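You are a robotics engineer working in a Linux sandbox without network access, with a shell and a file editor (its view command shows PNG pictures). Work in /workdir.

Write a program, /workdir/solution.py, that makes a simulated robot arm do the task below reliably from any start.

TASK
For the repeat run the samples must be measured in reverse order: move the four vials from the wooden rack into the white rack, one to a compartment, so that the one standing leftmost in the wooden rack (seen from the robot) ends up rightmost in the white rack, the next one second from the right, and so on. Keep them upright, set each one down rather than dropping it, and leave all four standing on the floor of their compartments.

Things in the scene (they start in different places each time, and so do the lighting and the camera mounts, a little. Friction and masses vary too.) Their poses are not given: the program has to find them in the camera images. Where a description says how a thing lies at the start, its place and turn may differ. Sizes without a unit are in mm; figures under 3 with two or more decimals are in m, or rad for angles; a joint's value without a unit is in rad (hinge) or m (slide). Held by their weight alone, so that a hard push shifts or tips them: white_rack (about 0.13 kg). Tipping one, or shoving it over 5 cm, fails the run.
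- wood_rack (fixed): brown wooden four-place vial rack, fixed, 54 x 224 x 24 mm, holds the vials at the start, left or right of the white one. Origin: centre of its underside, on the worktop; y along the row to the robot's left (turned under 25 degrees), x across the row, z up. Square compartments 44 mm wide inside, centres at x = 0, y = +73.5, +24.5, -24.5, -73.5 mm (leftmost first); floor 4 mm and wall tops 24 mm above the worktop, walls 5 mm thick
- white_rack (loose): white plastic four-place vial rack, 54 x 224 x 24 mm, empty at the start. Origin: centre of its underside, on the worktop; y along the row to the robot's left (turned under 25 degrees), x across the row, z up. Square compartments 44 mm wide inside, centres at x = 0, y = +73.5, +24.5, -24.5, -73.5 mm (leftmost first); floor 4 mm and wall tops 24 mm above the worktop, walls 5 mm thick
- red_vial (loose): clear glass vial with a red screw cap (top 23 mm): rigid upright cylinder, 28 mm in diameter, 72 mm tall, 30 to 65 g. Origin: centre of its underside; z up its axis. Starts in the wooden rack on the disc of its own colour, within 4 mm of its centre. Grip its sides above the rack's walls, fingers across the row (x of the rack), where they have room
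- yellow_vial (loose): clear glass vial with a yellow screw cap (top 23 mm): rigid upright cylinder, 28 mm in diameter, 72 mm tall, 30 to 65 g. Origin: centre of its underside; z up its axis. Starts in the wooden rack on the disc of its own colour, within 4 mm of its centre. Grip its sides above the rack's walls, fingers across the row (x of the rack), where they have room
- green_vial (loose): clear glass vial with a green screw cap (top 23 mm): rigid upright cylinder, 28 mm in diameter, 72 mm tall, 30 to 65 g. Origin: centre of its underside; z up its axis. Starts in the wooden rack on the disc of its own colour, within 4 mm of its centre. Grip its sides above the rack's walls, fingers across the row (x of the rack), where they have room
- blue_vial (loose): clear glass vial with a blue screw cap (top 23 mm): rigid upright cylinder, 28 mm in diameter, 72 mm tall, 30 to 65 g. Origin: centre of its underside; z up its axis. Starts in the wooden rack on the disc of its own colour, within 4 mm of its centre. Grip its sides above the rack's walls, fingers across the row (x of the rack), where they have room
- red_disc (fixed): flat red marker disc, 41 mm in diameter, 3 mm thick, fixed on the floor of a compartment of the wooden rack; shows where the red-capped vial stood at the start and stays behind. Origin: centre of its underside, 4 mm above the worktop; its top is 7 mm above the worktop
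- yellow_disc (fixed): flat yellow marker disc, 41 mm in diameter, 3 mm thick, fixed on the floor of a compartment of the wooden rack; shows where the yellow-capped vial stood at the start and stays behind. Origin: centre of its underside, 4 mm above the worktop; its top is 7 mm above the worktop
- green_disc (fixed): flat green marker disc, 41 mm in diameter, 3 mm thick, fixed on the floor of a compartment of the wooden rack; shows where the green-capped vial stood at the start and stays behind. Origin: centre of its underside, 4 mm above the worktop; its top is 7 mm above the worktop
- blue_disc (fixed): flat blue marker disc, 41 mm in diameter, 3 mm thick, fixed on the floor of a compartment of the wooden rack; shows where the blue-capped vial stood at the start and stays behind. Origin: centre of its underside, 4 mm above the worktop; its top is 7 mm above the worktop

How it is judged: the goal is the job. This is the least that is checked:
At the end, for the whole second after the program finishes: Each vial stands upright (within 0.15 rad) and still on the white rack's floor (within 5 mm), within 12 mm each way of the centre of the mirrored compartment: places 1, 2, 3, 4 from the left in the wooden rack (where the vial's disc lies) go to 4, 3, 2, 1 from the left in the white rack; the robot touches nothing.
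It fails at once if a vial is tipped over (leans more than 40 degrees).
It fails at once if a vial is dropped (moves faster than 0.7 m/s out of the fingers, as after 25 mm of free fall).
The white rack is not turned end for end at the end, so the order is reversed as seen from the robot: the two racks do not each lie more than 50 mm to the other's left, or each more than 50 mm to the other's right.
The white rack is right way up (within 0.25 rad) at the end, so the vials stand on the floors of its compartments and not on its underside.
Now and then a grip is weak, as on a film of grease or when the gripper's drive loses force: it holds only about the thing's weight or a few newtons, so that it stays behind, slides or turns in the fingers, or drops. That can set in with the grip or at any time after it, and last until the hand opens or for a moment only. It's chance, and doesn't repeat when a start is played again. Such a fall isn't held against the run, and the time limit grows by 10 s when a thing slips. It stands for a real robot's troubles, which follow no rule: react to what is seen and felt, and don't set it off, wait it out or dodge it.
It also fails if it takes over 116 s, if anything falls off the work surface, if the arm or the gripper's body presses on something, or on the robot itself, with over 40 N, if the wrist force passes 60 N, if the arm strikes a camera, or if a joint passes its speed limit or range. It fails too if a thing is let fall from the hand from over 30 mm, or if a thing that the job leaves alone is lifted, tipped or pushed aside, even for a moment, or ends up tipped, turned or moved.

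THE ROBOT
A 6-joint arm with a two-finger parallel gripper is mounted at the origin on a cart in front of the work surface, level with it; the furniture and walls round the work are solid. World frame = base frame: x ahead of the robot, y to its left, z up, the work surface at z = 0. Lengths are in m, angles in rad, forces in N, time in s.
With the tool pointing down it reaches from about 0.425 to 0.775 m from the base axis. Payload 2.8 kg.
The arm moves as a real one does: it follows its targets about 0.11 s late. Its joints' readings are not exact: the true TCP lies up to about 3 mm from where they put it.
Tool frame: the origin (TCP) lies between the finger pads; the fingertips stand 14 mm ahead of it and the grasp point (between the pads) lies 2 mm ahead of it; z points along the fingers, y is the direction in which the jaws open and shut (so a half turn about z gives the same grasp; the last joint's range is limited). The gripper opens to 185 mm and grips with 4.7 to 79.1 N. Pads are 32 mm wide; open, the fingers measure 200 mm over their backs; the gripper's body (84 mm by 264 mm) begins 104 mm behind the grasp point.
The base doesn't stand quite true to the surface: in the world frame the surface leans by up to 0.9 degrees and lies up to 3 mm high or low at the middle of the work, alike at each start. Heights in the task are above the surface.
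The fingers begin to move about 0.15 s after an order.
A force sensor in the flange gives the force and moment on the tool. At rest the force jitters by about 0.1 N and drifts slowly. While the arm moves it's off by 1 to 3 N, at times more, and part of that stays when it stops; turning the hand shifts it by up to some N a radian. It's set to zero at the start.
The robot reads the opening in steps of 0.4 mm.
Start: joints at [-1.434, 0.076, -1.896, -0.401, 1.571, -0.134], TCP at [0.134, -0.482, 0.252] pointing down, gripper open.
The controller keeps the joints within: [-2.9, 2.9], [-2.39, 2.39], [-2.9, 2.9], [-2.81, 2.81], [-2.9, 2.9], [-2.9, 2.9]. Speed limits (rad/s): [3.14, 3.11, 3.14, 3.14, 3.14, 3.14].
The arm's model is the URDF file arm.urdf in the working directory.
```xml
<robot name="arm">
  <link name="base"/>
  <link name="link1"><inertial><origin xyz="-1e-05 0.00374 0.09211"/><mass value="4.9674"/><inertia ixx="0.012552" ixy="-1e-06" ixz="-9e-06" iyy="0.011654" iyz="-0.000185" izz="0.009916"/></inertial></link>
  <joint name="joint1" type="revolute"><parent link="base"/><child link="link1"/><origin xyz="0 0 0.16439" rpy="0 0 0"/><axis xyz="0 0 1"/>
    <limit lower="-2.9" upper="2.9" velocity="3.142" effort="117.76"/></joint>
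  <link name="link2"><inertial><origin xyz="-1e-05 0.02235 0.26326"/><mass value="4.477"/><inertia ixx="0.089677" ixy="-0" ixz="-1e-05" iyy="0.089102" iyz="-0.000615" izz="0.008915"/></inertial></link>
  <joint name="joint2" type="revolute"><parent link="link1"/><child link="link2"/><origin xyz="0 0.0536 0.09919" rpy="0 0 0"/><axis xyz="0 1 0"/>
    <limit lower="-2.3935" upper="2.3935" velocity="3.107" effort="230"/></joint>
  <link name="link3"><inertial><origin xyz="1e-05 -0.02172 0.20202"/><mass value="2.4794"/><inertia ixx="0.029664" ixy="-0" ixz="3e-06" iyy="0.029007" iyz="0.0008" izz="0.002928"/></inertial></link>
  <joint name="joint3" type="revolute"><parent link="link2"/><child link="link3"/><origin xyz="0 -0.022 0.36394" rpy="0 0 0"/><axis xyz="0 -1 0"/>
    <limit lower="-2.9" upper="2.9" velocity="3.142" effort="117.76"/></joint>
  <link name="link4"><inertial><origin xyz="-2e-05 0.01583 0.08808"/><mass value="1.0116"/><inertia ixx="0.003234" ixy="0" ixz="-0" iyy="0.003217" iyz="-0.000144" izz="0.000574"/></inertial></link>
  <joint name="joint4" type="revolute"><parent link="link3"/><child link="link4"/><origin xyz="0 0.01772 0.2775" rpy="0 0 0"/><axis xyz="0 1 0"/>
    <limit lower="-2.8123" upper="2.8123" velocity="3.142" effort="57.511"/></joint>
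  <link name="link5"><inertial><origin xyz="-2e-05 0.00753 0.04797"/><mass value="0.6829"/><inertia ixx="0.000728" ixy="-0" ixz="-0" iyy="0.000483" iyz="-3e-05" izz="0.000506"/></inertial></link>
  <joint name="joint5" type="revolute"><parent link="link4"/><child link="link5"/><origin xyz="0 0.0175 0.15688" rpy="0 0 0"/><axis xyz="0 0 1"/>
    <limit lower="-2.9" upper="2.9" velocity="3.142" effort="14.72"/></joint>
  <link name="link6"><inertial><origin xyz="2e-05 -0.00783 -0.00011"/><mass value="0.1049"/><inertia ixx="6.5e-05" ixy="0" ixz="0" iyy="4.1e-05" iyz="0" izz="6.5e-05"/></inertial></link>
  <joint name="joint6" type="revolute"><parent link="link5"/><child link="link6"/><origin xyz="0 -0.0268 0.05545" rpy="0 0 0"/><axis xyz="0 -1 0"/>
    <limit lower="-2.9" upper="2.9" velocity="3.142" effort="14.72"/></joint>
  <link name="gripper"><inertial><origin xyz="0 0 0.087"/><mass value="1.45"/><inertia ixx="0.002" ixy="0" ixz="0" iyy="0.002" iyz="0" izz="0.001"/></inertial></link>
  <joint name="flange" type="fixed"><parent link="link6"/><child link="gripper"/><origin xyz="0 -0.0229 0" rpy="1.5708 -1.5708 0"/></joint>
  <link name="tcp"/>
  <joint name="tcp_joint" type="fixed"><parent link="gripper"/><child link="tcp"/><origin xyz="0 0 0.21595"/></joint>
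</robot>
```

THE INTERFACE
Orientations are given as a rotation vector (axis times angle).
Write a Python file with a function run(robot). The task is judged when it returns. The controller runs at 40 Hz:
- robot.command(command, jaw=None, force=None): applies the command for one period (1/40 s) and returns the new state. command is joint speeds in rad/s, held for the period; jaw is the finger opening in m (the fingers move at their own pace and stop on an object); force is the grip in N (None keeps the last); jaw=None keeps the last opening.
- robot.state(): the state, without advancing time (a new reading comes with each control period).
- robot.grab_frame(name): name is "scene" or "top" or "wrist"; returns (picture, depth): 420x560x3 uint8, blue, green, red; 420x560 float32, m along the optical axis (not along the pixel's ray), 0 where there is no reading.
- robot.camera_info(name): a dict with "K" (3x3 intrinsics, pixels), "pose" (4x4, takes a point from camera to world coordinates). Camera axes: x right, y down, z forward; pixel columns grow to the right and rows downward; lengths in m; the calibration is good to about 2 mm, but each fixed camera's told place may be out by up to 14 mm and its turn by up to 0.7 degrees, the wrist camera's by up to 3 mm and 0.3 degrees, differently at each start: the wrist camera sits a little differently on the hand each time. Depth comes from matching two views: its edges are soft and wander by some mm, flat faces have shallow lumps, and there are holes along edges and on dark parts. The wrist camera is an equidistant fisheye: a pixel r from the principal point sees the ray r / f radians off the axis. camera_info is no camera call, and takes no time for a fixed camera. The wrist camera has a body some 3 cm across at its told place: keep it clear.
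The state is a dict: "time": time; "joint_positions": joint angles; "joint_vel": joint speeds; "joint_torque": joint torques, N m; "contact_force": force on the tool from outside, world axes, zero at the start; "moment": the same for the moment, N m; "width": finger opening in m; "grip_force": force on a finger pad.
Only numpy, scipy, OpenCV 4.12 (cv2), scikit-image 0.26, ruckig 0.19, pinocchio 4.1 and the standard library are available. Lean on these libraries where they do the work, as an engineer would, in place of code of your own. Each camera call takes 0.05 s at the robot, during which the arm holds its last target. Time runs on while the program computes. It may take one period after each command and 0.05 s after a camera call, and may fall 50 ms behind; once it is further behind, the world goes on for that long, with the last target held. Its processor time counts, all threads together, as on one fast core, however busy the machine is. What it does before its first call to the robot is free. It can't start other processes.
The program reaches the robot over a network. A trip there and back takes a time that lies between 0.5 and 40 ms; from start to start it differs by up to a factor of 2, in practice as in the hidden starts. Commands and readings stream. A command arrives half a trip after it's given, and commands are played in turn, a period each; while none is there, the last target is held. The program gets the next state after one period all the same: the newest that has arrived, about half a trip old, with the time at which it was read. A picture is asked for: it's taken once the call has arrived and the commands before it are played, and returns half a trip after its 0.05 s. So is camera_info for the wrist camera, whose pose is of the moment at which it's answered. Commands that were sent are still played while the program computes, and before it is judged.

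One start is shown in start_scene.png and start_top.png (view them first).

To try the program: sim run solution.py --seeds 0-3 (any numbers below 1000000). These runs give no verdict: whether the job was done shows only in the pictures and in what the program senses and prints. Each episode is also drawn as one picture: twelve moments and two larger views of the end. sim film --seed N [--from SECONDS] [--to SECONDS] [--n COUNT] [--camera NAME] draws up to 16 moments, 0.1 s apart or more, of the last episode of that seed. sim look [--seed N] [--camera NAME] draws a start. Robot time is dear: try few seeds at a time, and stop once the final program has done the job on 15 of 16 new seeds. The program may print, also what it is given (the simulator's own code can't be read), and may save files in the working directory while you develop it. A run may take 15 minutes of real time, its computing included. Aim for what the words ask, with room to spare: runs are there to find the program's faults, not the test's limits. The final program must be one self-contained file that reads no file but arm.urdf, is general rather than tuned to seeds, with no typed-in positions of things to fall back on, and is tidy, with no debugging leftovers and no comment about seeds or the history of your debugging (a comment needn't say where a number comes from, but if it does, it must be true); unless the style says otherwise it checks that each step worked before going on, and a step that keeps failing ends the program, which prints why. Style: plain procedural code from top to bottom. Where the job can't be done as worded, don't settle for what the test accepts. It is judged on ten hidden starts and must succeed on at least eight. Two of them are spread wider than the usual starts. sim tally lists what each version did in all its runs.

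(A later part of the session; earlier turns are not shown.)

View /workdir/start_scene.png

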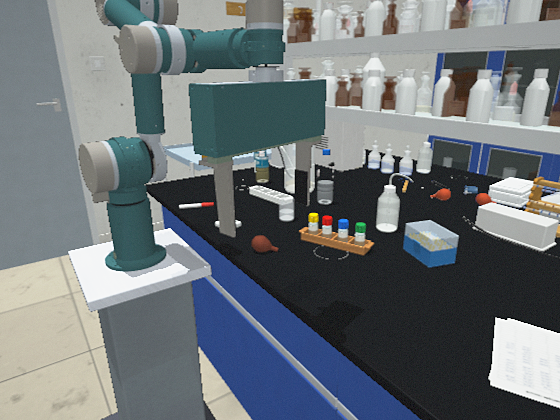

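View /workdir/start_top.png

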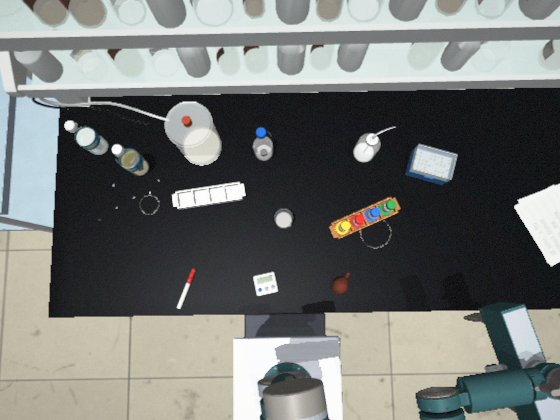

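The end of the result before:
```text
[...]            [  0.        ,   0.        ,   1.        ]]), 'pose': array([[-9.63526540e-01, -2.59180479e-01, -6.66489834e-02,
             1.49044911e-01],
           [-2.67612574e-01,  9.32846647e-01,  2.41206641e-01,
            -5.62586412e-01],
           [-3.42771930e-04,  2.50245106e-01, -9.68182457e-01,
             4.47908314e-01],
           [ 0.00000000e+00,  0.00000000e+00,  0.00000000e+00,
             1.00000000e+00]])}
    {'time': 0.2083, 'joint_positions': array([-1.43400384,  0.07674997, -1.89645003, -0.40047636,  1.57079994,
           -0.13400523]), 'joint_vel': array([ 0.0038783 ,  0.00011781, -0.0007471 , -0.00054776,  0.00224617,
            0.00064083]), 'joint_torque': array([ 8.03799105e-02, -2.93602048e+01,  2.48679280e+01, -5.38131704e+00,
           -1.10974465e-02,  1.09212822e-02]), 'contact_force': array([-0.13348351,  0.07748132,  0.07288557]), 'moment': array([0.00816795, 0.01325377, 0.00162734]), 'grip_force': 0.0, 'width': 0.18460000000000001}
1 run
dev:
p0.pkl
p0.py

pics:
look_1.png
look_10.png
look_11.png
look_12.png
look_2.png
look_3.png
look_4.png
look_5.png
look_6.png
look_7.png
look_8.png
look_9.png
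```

```bash
cd /workdir; cat > dev/v0.py <<'E'
import numpy as np,pickle,cv2
import pinocchio as pin
d=pickle.load(open('dev/p0.pkl','rb'))
rows=[]
for n in ("top","scene","wrist"):
    (im,dp),ci=d[n]
    v,u=np.mgrid[:420,:560];K=ci['K'];x=(u-K[0,2])/K[0,0];y=(v-K[1,2])/K[1,1]
    if n=='wrist':
        r=np.hypot(x,y);s=np.tan(r)/r;x*=s;y*=s
    P=np.dstack([x*dp,y*dp,dp])@ci['pose'][:3,:3].T+ci['pose'][:3,3]
    z=cv2.applyColorMap(np.clip((P[...,2]+.03)/.33*255,0,255).astype('u1'),cv2.COLORMAP_TURBO);z[dp==0]=0
    rows.append(np.hstack([im,z]))
    if n!='wrist':
      for nm,c in dict(blue=(.74,.07),wash=(.74,-.25),flask=(.76,.25),jar=(.52,0),box=(.7,-.45),b1=(.7,.47)).items():
        m=(np.hypot(P[...,0]-c[0],P[...,1]-c[1])<.07)&(dp>0)&(P[...,2]<.4)
        if m.sum(): Q=P[m];print(n,nm,Q[np.argsort(Q[:,2])[-5:]].mean(0))
cv2.imwrite('m.png',cv2.resize(np.vstack(rows),None,fx=1.4,fy=1.4))
m=pin.buildModelFromUrdf('arm.urdf');da=m.createData();pin.framesForwardKinematics(m,da,d['s']['joint_positions'])
T=da.oMf[m.getFrameId('tcp')].homogeneous
np.set_printoptions(precision=4,suppress=True);print(T);print(np.linalg.inv(T)@d['wrist'][1]['pose'])
E
python3 dev/v0.py
```

View /workdir/m.png

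```text
top blue [0.80394164 0.07448931 0.34810385]
top wash [ 0.80403559 -0.25221423  0.34999529]
top flask [0.80669353 0.25788207 0.34811715]
top jar [0.52788758 0.00924103 0.05213933]
top box [ 0.66376247 -0.44477925  0.08724752]
top b1 [0.68972924 0.45761179 0.20089999]
scene blue [0.78465509 0.09747323 0.36609647]
scene wash [ 0.78829016 -0.23627269  0.36066055]
scene flask [0.82246862 0.23287836 0.08612584]
scene jar [0.52046954 0.01847885 0.23316146]
scene box [ 0.65662814 -0.42742077  0.09290262]
scene b1 [0.67848117 0.44009104 0.14475788]
[[ 0.2675 -0.9636 -0.0003  0.1337]
 [-0.9636 -0.2675  0.0019 -0.4813]
 [-0.0019 -0.0003 -1.      0.2517]
 [ 0.      0.      0.      1.    ]]
[[ 0.0001 -0.9687 -0.2484  0.082 ]
 [ 1.      0.0001 -0.      0.0069]
 [ 0.0001 -0.2484  0.9687 -0.1964]
 [ 0.      0.      0.      1.    ]]
```

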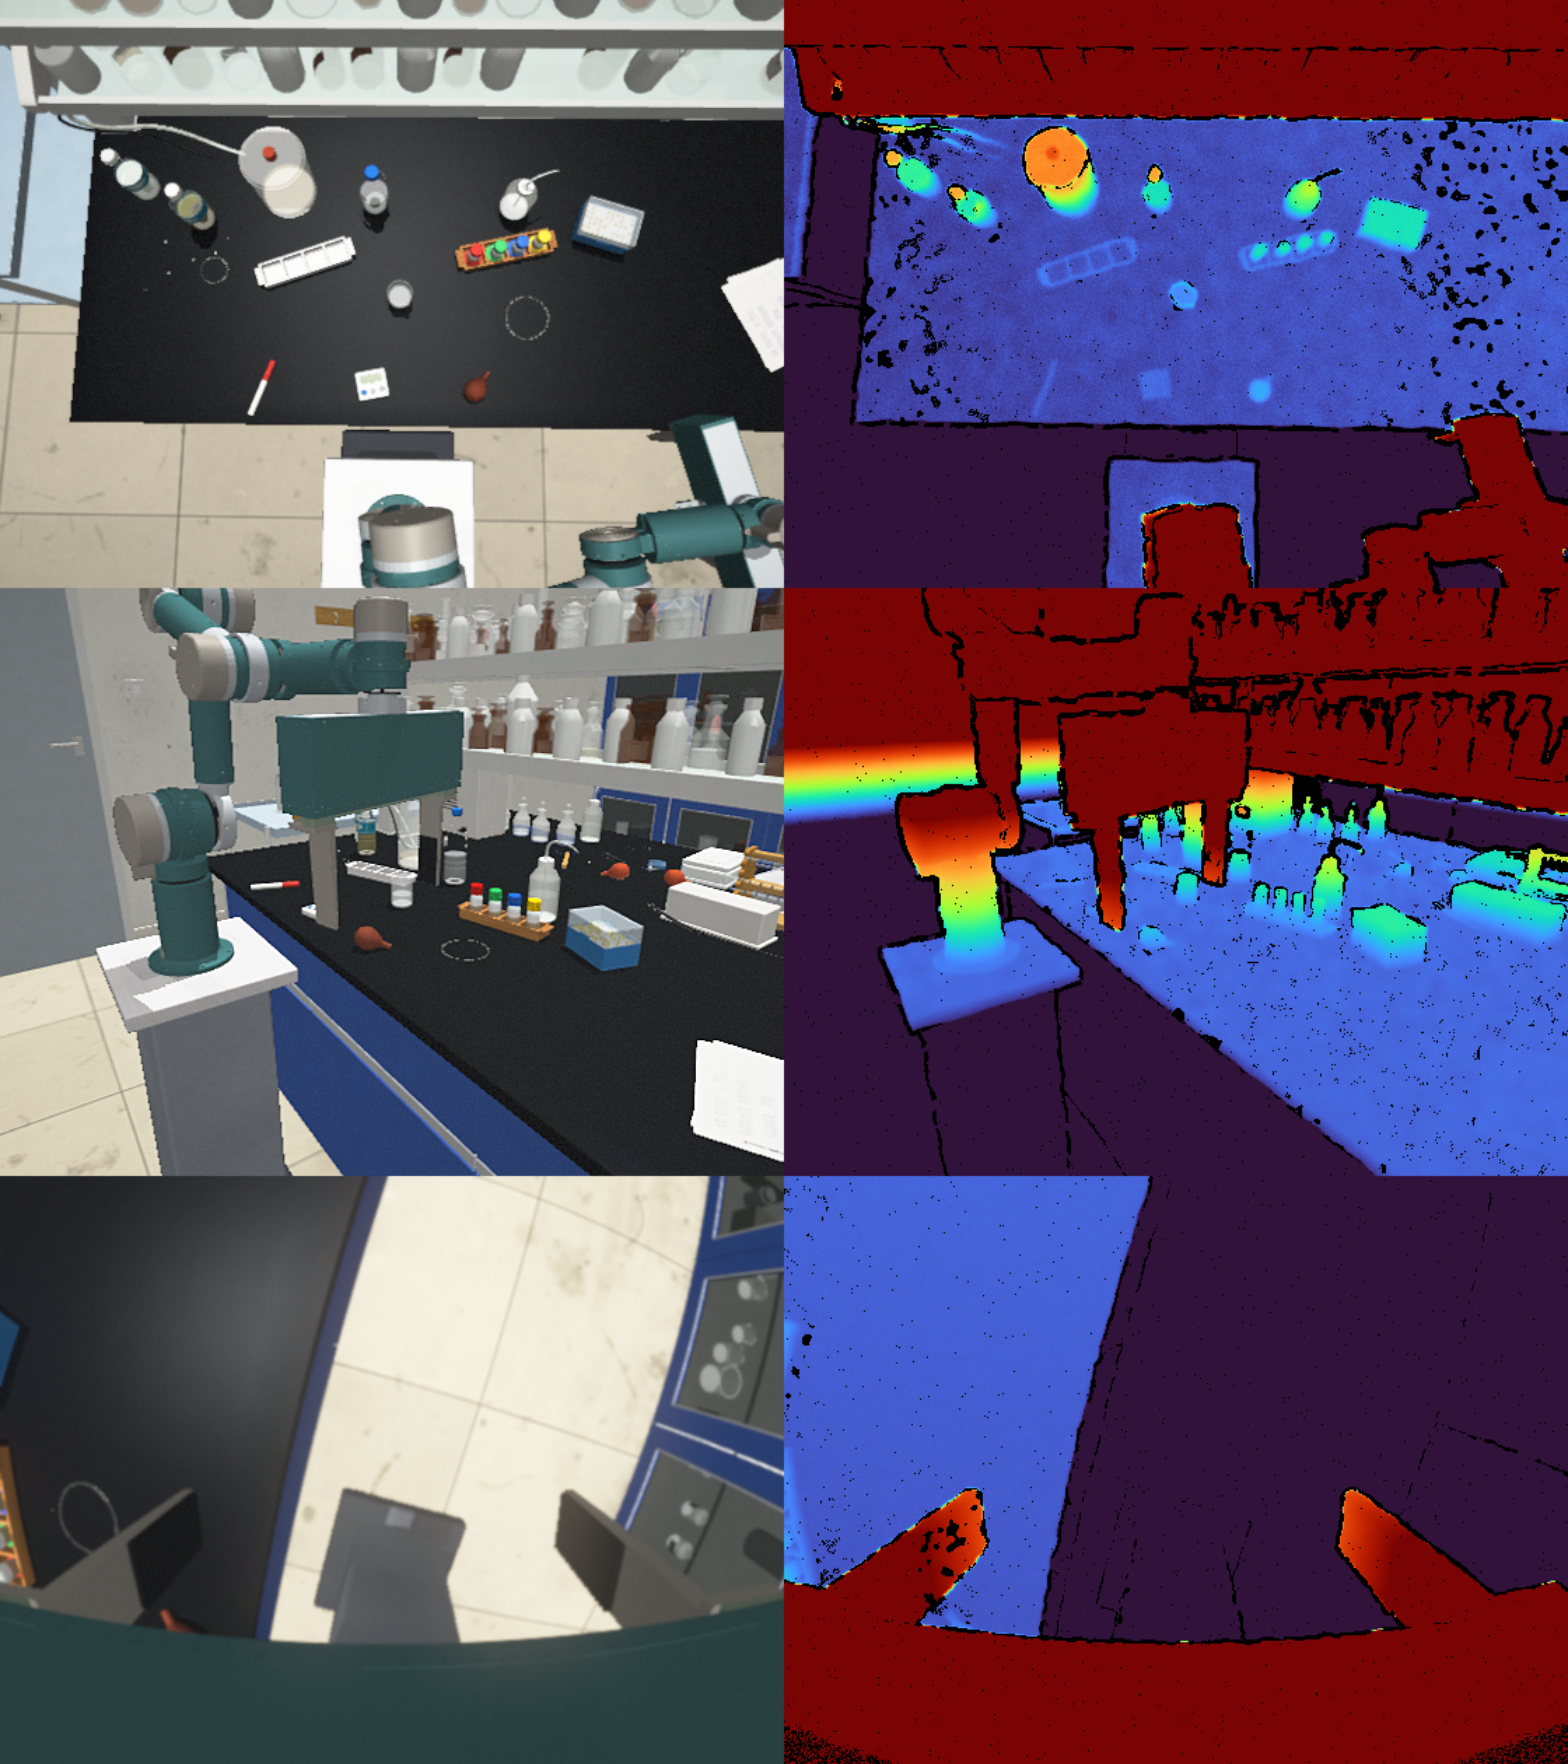

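```bash
cd /workdir; cat > dev/p1.py <<'E'
import numpy as np, pickle, time, pinocchio as pin
m=pin.buildModelFromUrdf('arm.urdf');da=m.createData();F=m.getFrameId('tcp')
def ik(p,yaw,q):
    c,s=np.cos(yaw),np.sin(yaw);R=np.array([[c,s,0],[s,-c,0],[0,0,-1.]]);q=q.copy()
    for i in range(30):
        J=pin.computeFrameJacobian(m,da,q,F,pin.LOCAL_WORLD_ALIGNED);pin.framesForwardKinematics(m,da,q);T=da.oMf[F]
        e=np.r_[p-T.translation,pin.log3(R@T.rotation.T)]
        if abs(e).max()<1e-6:break
        q+=np.linalg.solve(J,e)
    return q
def run(robot):
    d={};log=[]
    for n in ("top","scene"): d[n]=(robot.grab_frame(n),robot.camera_info(n),robot.state())
    q=robot.state()['joint_positions'].copy();cur=np.array([.1337,-.4813,.2517,-1.3])
    def go(t,T,jaw=None):
        nonlocal q,cur
        t=np.array(t);N=int(T*40)
        for i in range(1,N+1):
            s=i/N;s=s**3*(10-15*s+6*s*s);x=cur+(t-cur)*s;qn=ik(x[:3],x[3],q)
            st=robot.command((qn-q)*40,jaw=jaw);q=qn;log.append((q,st))
        for i in range(16): st=robot.command(np.zeros(6));log.append((q,st))
        cur=t;print(np.round(st['joint_positions']-q,4),st['contact_force'],st['width'])
    def snap(n): d[n]=(robot.grab_frame('wrist'),robot.camera_info('wrist'),robot.state())
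    go([.55,-.25,.2,-1.57],2);snap('a')
    go([.57,-.25,.12,-1.35],1,.06);snap('b');d['scene2']=(robot.grab_frame('scene'),robot.camera_info('scene'),robot.state())
    go([.55,0,.2,-1.57],1.5,.185);snap('c')
    go([.55,.22,.2,-1.57],1.5);snap('d')
    go([.57,.22,.10,-1.27],1,.028);snap('e')
    pickle.dump((d,log),open('dev/p1.pkl','wb'))
E
sim run dev/p1.py --seeds 9
cat > dev/v1.py <<'E'
import numpy as np,pickle,cv2
d,log=pickle.load(open('dev/p1.pkl','rb'))
def cloud(n):
    (im,dp),ci,st=d[n]
    v,u=np.mgrid[:420,:560];K=ci['K'];x=(u-K[0,2])/K[0,0];y=(v-K[1,2])/K[1,1]
    if len(n)==1:
        r=np.hypot(x,y);s=np.tan(r)/r;x*=s;y*=s
    return im,dp,np.dstack([x*dp,y*dp,dp])@ci['pose'][:3,:3].T+ci['pose'][:3,3]
if __name__=='__main__':
  rows=[]
  for n in ['a','b','c','d','e','scene2']:
    im,dp,P=cloud(n)
    z=cv2.applyColorMap(np.clip((P[...,2]+.01)/.11*255,0,255).astype('u1'),cv2.COLORMAP_TURBO);z[dp==0]=0
    rows.append(np.hstack([im,z]))
  cv2.imwrite('m.png',np.hstack([np.vstack(rows[:3]),np.vstack(rows[3:])]))
E
python3 dev/v1.py
```

View /workdir/m.png

```text
seed 9: ran (10.91 s)
  peaks (forces smoothed over 0.04 s; joint_speed as a share of its limit): {'wrist_N': 8.72, 'joint_speed': 0.36}
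  printed:
    [-0.0006 -0.0013  0.0003 -0.0009 -0.      0.    ] [-0.70044575 -0.50222235 -0.36702101] 0.18460000000000001
    [ 0.     -0.0005  0.0012 -0.0004  0.      0.0001] [-0.2038217  -0.27674535 -0.22668845] 0.059995
    [ 0.0001 -0.0002  0.0002 -0.0011 -0.     -0.0001] [-0.54067537 -0.71696146 -0.60691166] 0.18460000000000001
    [-0.0004 -0.0009  0.0007 -0.0005  0.      0.0001] [-0.38982751 -1.0582283  -0.08949691] 0.18460000000000001
    [ 0.0034 -0.0016  0.0058 -0.0011 -0.      0.0008] [-1.64314342 -0.54180711  5.87577309] 0.028045
seed 9 drawn, picture: /workdir/pics/film_2_9.png
1 run
```

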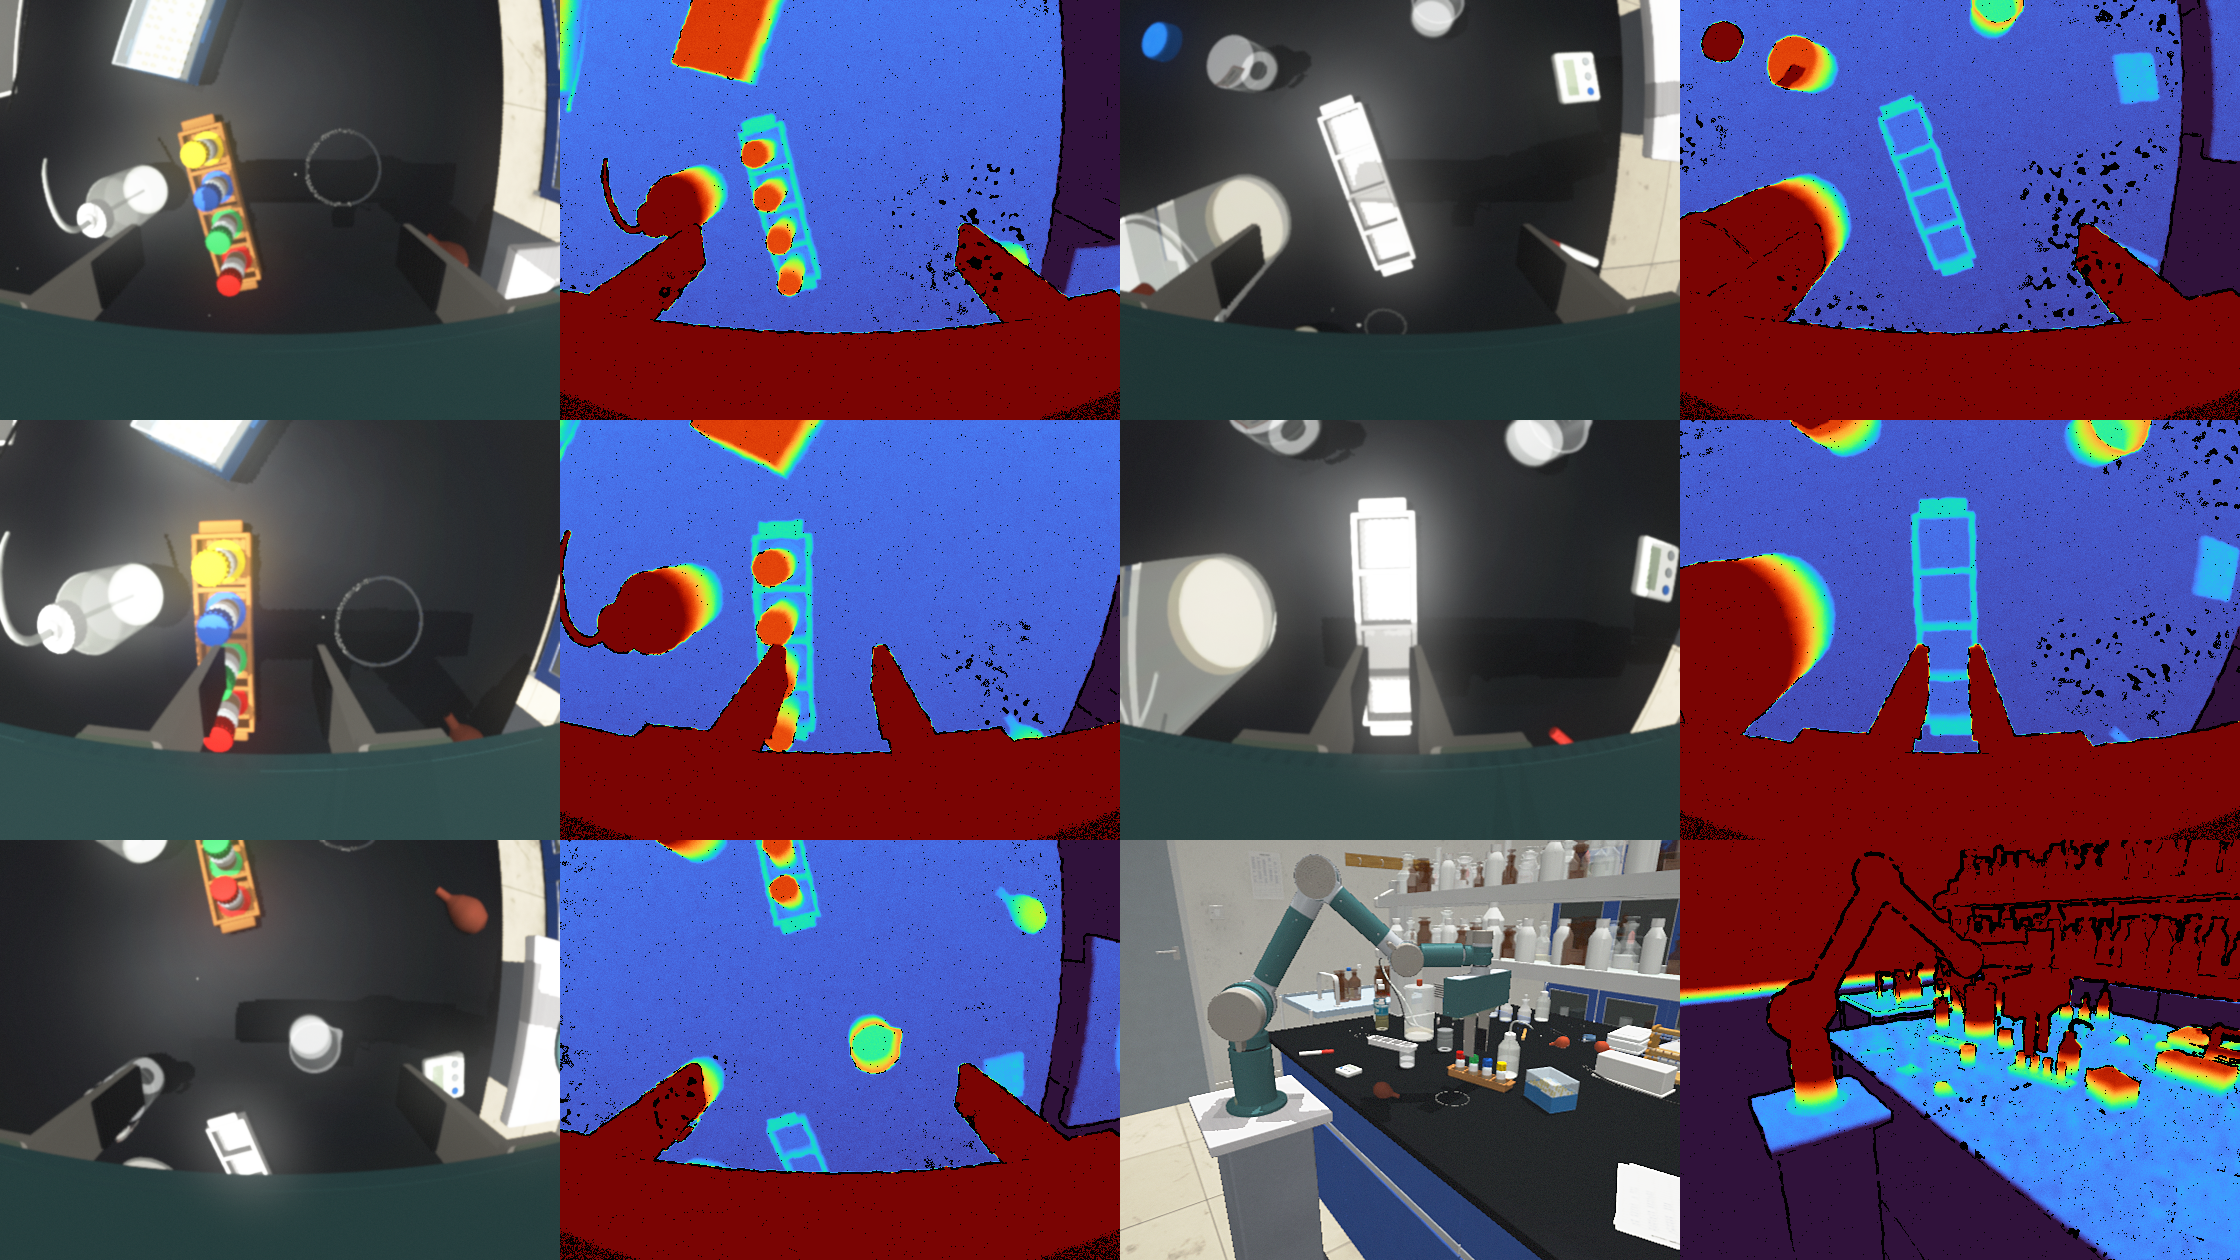

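```bash
cd /workdir; cat > dev/v2.py <<'E'
import sys;sys.path.insert(0,'dev')
from v1 import *
import pinocchio as pin
m=pin.buildModelFromUrdf('arm.urdf');da=m.createData();F=m.getFrameId('tcp')
def fk(q): pin.framesForwardKinematics(m,da,q);return da.oMf[F].homogeneous.copy()
def hm(P):
    H=np.full((250,600),-1.);i=((.9-P[:,0])/.002).astype(int);j=((.6-P[:,1])/.002).astype(int);k=(i>=0)&(i<250)&(j>=0)&(j<600)
    np.maximum.at(H,(i[k],j[k]),P[k,2]);H=cv2.dilate(H,np.ones((2,2)))
    z=cv2.applyColorMap(np.clip((H+.01)/.36*255,0,255).astype('u1'),cv2.COLORMAP_TURBO);z[H<-.5]=0
    z=cv2.resize(z,None,fx=3,fy=3,interpolation=0)
    for x in np.arange(.4,.9,.1): cv2.line(z,(0,int((.9-x)*1500)),(1800,int((.9-x)*1500)),(255,255,255));cv2.putText(z,'%.1f'%x,(0,int((.9-x)*1500)),0,.6,(255,255,255))
    for y in np.arange(-.5,.6,.1): cv2.line(z,(int((.6-y)*1500),0),(int((.6-y)*1500),750),(255,255,255));cv2.putText(z,'%.1f'%y,(int((.6-y)*1500),740),0,.6,(255,255,255))
    return z
im,dp,P=cloud('top');Pt=P[dp>0];W=[]
np.set_printoptions(precision=4,suppress=True,linewidth=150)
for n in 'abcde':
    im,dp,P=cloud(n);T=fk(d[n][2]['joint_positions']);Q=(P-T[:3,3])@T[:3,:3]
    print(n,(np.linalg.inv(T)@d[n][1]['pose'])[:3].ravel())
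    own=(Q[...,2]<.02)&(abs(Q[...,0])<.06)&(abs(Q[...,1])<.145)
    W.append(P[(dp>.06)&~own])
    if n in 'abe':
      for z in np.arange(-.1,.02,.01):
        for sg in (1,-1):
          k=own&(abs(Q[...,2]-z)<.003)&(dp>0)&(abs(Q[...,0])<.03)&(Q[...,1]*sg>0)
          if k.sum()>5: print('  ',round(z,2),np.percentile(Q[k][:,0],[2,98]),np.percentile(Q[k][:,1],[2,98]),end='')
        print()
W=np.vstack(W)
cv2.imwrite('m.png',np.vstack([hm(Pt),hm(W)]))
im,dp,P=cloud('scene');Ps=P[dp>0]
for nm,Q in (('top',Pt),('w',W),('sc',Ps)):
  for o,c in dict(blue=(.75,.07),wash=(.73,-.24),flask=(.76,.26),jar=(.53,0),box=(.7,-.45),b1=(.7,.46)).items():
    k=(np.hypot(Q[:,0]-c[0],Q[:,1]-c[1])<.08)&(Q[:,2]<.29)
    if k.sum()>50: R=Q[k];print(nm,o,R[np.argsort(R[:,2])[-10:]].mean(0), [ (z,np.round(np.percentile(R[R[:,2]>z,0],1),3)) for z in (.05,.12,.15,.17,.2,.23) if (R[:,2]>z).sum()>5])
  k=(abs(Q[:,1])<.5)&(Q[:,2]>.27)&(Q[:,0]>.7)&(Q[:,0]<.83)
  print(nm,'shelf',[(round(z,2),np.round(np.percentile(Q[k&(abs(Q[:,2]-z)<.01),0],5),3)) for z in np.arange(.28,.8,.02) if (k&(abs(Q[:,2]-z)<.01)).sum()>20])
E
python3 dev/v2.py
```

View /workdir/m.png

View /workdir/pics/film_2_9.png

```text
a [ 0.0001 -0.9687 -0.2484  0.082   1.      0.0001 -0.0001  0.0069  0.0001 -0.2484  0.9687 -0.1964]
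   -0.1 [0.0091 0.0187] [0.0065 0.1318]   -0.1 [0.0092 0.0184] [-0.1134 -0.0347]
   -0.09 [0.0023 0.0168] [0.024  0.1073]   -0.09 [0.0025 0.017 ] [-0.11   -0.0755]
   -0.08 [-0.0036  0.0169] [0.0943 0.1073]   -0.08 [-0.0038  0.0166] [-0.1132 -0.0922]
   -0.07 [-0.0106  0.0166] [0.0945 0.1044]   -0.07 [-0.0107  0.0171] [-0.1025 -0.0928]
   -0.06 [-0.015  0.017] [0.0946 0.1058]   -0.06 [-0.0135  0.0167] [-0.1037 -0.0931]
   -0.05 [-0.015   0.0167] [0.092  0.1026]   -0.05 [-0.0157  0.0166] [-0.1054 -0.0907]
   -0.04 [-0.0149  0.0169] [0.0924 0.1043]   -0.04 [-0.0191  0.0168] [-0.1058 -0.0906]
   -0.03 [-0.0146  0.0166] [0.0922 0.1114]   -0.03 [-0.0166  0.0167] [-0.1066 -0.0908]
   -0.02 [-0.0166  0.0169] [0.092  0.1157]   -0.02 [-0.0137  0.0161] [-0.1027 -0.0904]
   -0.01 [-0.0183  0.0166] [0.092  0.1039]   -0.01 [-0.0149  0.0166] [-0.1006 -0.0903]
   -0.0 [-0.0135  0.017 ] [0.0919 0.1032]   -0.0 [-0.0148  0.0164] [-0.1043 -0.0905]
   0.01 [-0.018   0.0161] [0.0927 0.1177]   0.01 [-0.0295  0.0163] [-0.1092 -0.0908]
b [ 0.0001 -0.9687 -0.2484  0.082   1.      0.0001 -0.      0.0069  0.0001 -0.2484  0.9687 -0.1964]
   -0.1 [0.0082 0.0194] [0.0311 0.108 ]   -0.1 [0.0093 0.0191] [-0.0909 -0.0191]
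   -0.09 [0.0022 0.0171] [0.031  0.0982]   -0.09 [0.0034 0.0171] [-0.0517 -0.0313]
   -0.08 [-0.0043  0.0171] [0.0329 0.0456]   -0.08 [-0.0044  0.017 ] [-0.099  -0.0312]
   -0.07 [-0.0098  0.0172] [0.0331 0.0436]   -0.07 [-0.0101  0.0168] [-0.0538 -0.0315]
   -0.06 [-0.0112  0.0168] [0.0331 0.0439]   -0.06 [-0.0141  0.0169] [-0.0426 -0.0315]
   -0.05 [-0.018   0.0169] [0.0298 0.0438]   -0.05 [-0.0156  0.0167] [-0.0421 -0.0286]
   -0.04 [-0.0131  0.0169] [0.03   0.0453]   -0.04 [-0.0185  0.0167] [-0.0423 -0.0288]
   -0.03 [-0.013  0.017] [0.0302 0.0458]   -0.03 [-0.0226  0.0168] [-0.0524 -0.0285]
   -0.02 [-0.0168  0.0175] [0.0302 0.0444]   -0.02 [-0.0155  0.0296] [-0.1438 -0.0287]
   -0.01 [-0.0119  0.0174] [0.0302 0.0421]   -0.01 [-0.0129  0.0294] [-0.1362 -0.0289]
   -0.0 [-0.0141  0.0167] [0.0303 0.0413]   -0.0 [-0.0126  0.0296] [-0.1374 -0.0286]
   0.01 [-0.02    0.0163] [0.031  0.0429]   0.01 [-0.0158  0.0293] [-0.1386 -0.029 ]
c [ 0.0001 -0.9687 -0.2484  0.082   1.      0.0001 -0.0001  0.0069  0.0001 -0.2484  0.9687 -0.1964]
d [ 0.0001 -0.9687 -0.2484  0.082   1.      0.0001 -0.      0.0069  0.0001 -0.2484  0.9687 -0.1964]
e [ 0.0001 -0.9687 -0.2484  0.082   1.      0.0001 -0.0001  0.0069  0.0001 -0.2484  0.9687 -0.1964]
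   -0.1 [0.0092 0.0192] [0.0058 0.1248]   -0.1 [0.0104 0.0293] [-0.1126 -0.0155]
   -0.09 [0.003  0.0171] [0.0173 0.0607]   -0.09 [0.0036 0.0291] [-0.115  -0.0158]
   -0.08 [-0.0046  0.0169] [0.0173 0.0689]   -0.08 [-0.0034  0.029 ] [-0.1167 -0.0158]
   -0.07 [-0.0077  0.017 ] [0.0172 0.0668]   -0.07 [-0.0107  0.0288] [-0.1194 -0.0159]
   -0.06 [-0.0161  0.0169] [0.0171 0.0331]   -0.06 [-0.0167  0.0289] [-0.1231 -0.0159]
   -0.05 [-0.0178  0.0169] [0.0147 0.0351]   -0.05 [-0.018   0.0289] [-0.1252 -0.0129]
   -0.04 [-0.0112  0.0168] [0.0146 0.0299]   -0.04 [-0.0232  0.029 ] [-0.1274 -0.0127]
   -0.03 [-0.0282  0.0168] [0.0144 0.0378]   -0.03 [-0.0205  0.0288] [-0.1262 -0.0127]
   -0.02 [-0.0267  0.0169] [0.0141 0.0315]   -0.02 [-0.0232  0.0291] [-0.127  -0.0127]
   -0.01 [-0.0067  0.0171] [0.0139 0.027 ]   -0.01 [-0.0207  0.0287] [-0.1262 -0.013 ]
   -0.0 [-0.0273  0.0167] [0.0143 0.0347]   -0.0 [-0.0175  0.0288] [-0.1249 -0.0131]
   0.01 [-0.0113  0.0165] [0.0147 0.0294]   0.01 [-0.0223  0.0288] [-0.1284 -0.0138]
top blue [0.8177 0.0637 0.2706] [(0.05, np.float64(0.708)), (0.12, np.float64(0.721)), (0.15, np.float64(0.721)), (0.17, np.float64(0.721)), (0.2, np.float64(0.721)), (0.23, np.float64(0.812))]
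top wash [ 0.7283 -0.2507  0.152 ] [(0.05, np.float64(0.692)), (0.12, np.float64(0.709)), (0.15, np.float64(0.725))]
top flask [0.8156 0.2443 0.282 ] [(0.05, np.float64(0.696)), (0.12, np.float64(0.698)), (0.15, np.float64(0.698)), (0.17, np.float64(0.698)), (0.2, np.float64(0.707)), (0.23, np.float64(0.748))]
top jar [0.5284 0.0059 0.0512] [(0.05, np.float64(0.497))]
top box [ 0.6624 -0.4378  0.0867] [(0.05, np.float64(0.626))]
top b1 [0.6907 0.4573 0.2005] [(0.05, np.float64(0.666)), (0.12, np.float64(0.679)), (0.15, np.float64(0.684)), (0.17, np.float64(0.684)), (0.2, np.float64(0.685))]
top shelf [(np.float64(0.28), np.float64(0.811)), (np.float64(0.3), np.float64(0.803)), (np.float64(0.32), np.float64(0.799)), (np.float64(0.34), np.float64(0.799)), (np.float64(0.36), np.float64(0.799)), (np.float64(0.38), np.float64(0.824)), (np.float64(0.4), np.float64(0.824)), (np.float64(0.48), np.float64(0.825)), (np.float64(0.5), np.float64(0.815)), (np.float64(0.52), np.float64(0.804)), (np.float64(0.54), np.float64(0.799)), (np.float64(0.56), np.float64(0.799)), (np.float64(0.58), np.float64(0.8)), (np.float64(0.6), np.float64(0.823))]
w blue [0.7174 0.0567 0.214 ] [(0.05, np.float64(0.691)), (0.12, np.float64(0.694)), (0.15, np.float64(0.705)), (0.17, np.float64(0.705)), (0.2, np.float64(0.706))]
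w wash [ 0.7103 -0.24    0.2558] [(0.05, np.float64(0.681)), (0.12, np.float64(0.662)), (0.15, np.float64(0.655)), (0.17, np.float64(0.657)), (0.2, np.float64(0.7)), (0.23, np.float64(0.7))]
w flask [0.7066 0.222  0.2718] [(0.05, np.float64(0.683)), (0.12, np.float64(0.69)), (0.15, np.float64(0.69)), (0.17, np.float64(0.691)), (0.2, np.float64(0.696)), (0.23, np.float64(0.699))]
w jar [0.4585 0.0106 0.1784] [(0.05, np.float64(0.472)), (0.12, np.float64(0.451)), (0.15, np.float64(0.451)), (0.17, np.float64(0.451))]
w box [ 0.6551 -0.4569  0.0869] [(0.05, np.float64(0.622))]
w b1 [0.6899 0.3964 0.034 ] []
w shelf []
sc blue [0.7125 0.0622 0.213 ] [(0.05, np.float64(0.68)), (0.12, np.float64(0.703)), (0.15, np.float64(0.703)), (0.17, np.float64(0.703)), (0.2, np.float64(0.703))]
sc wash [ 0.7006 -0.2539  0.1537] [(0.05, np.float64(0.663)), (0.12, np.float64(0.678)), (0.15, np.float64(0.688))]
sc flask [0.6887 0.2366 0.1772] [(0.05, np.float64(0.682)), (0.12, np.float64(0.682)), (0.15, np.float64(0.684)), (0.17, np.float64(0.684))]
sc jar [0.525  0.0199 0.1795] [(0.05, np.float64(0.468)), (0.12, np.float64(0.469))]
sc box [ 0.6457 -0.437   0.0927] [(0.05, np.float64(0.623))]
sc b1 [0.6725 0.4402 0.1413] [(0.05, np.float64(0.641)), (0.12, np.float64(0.643))]
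sc shelf [(np.float64(0.32), np.float64(0.776)), (np.float64(0.34), np.float64(0.775)), (np.float64(0.36), np.float64(0.777)), (np.float64(0.38), np.float64(0.808)), (np.float64(0.4), np.float64(0.807)), (np.float64(0.42), np.float64(0.808)), (np.float64(0.44), np.float64(0.813)), (np.float64(0.46), np.float64(0.819)), (np.float64(0.48), np.float64(0.821)), (np.float64(0.54), np.float64(0.776)), (np.float64(0.56), np.float64(0.775)), (np.float64(0.58), np.float64(0.776)), (np.float64(0.6), np.float64(0.793)), (np.float64(0.62), np.float64(0.804)), (np.float64(0.64), np.float64(0.804)), (np.float64(0.66), np.float64(0.805)), (np.float64(0.68), np.float64(0.81)), (np.float64(0.7), np.float64(0.815))]
```

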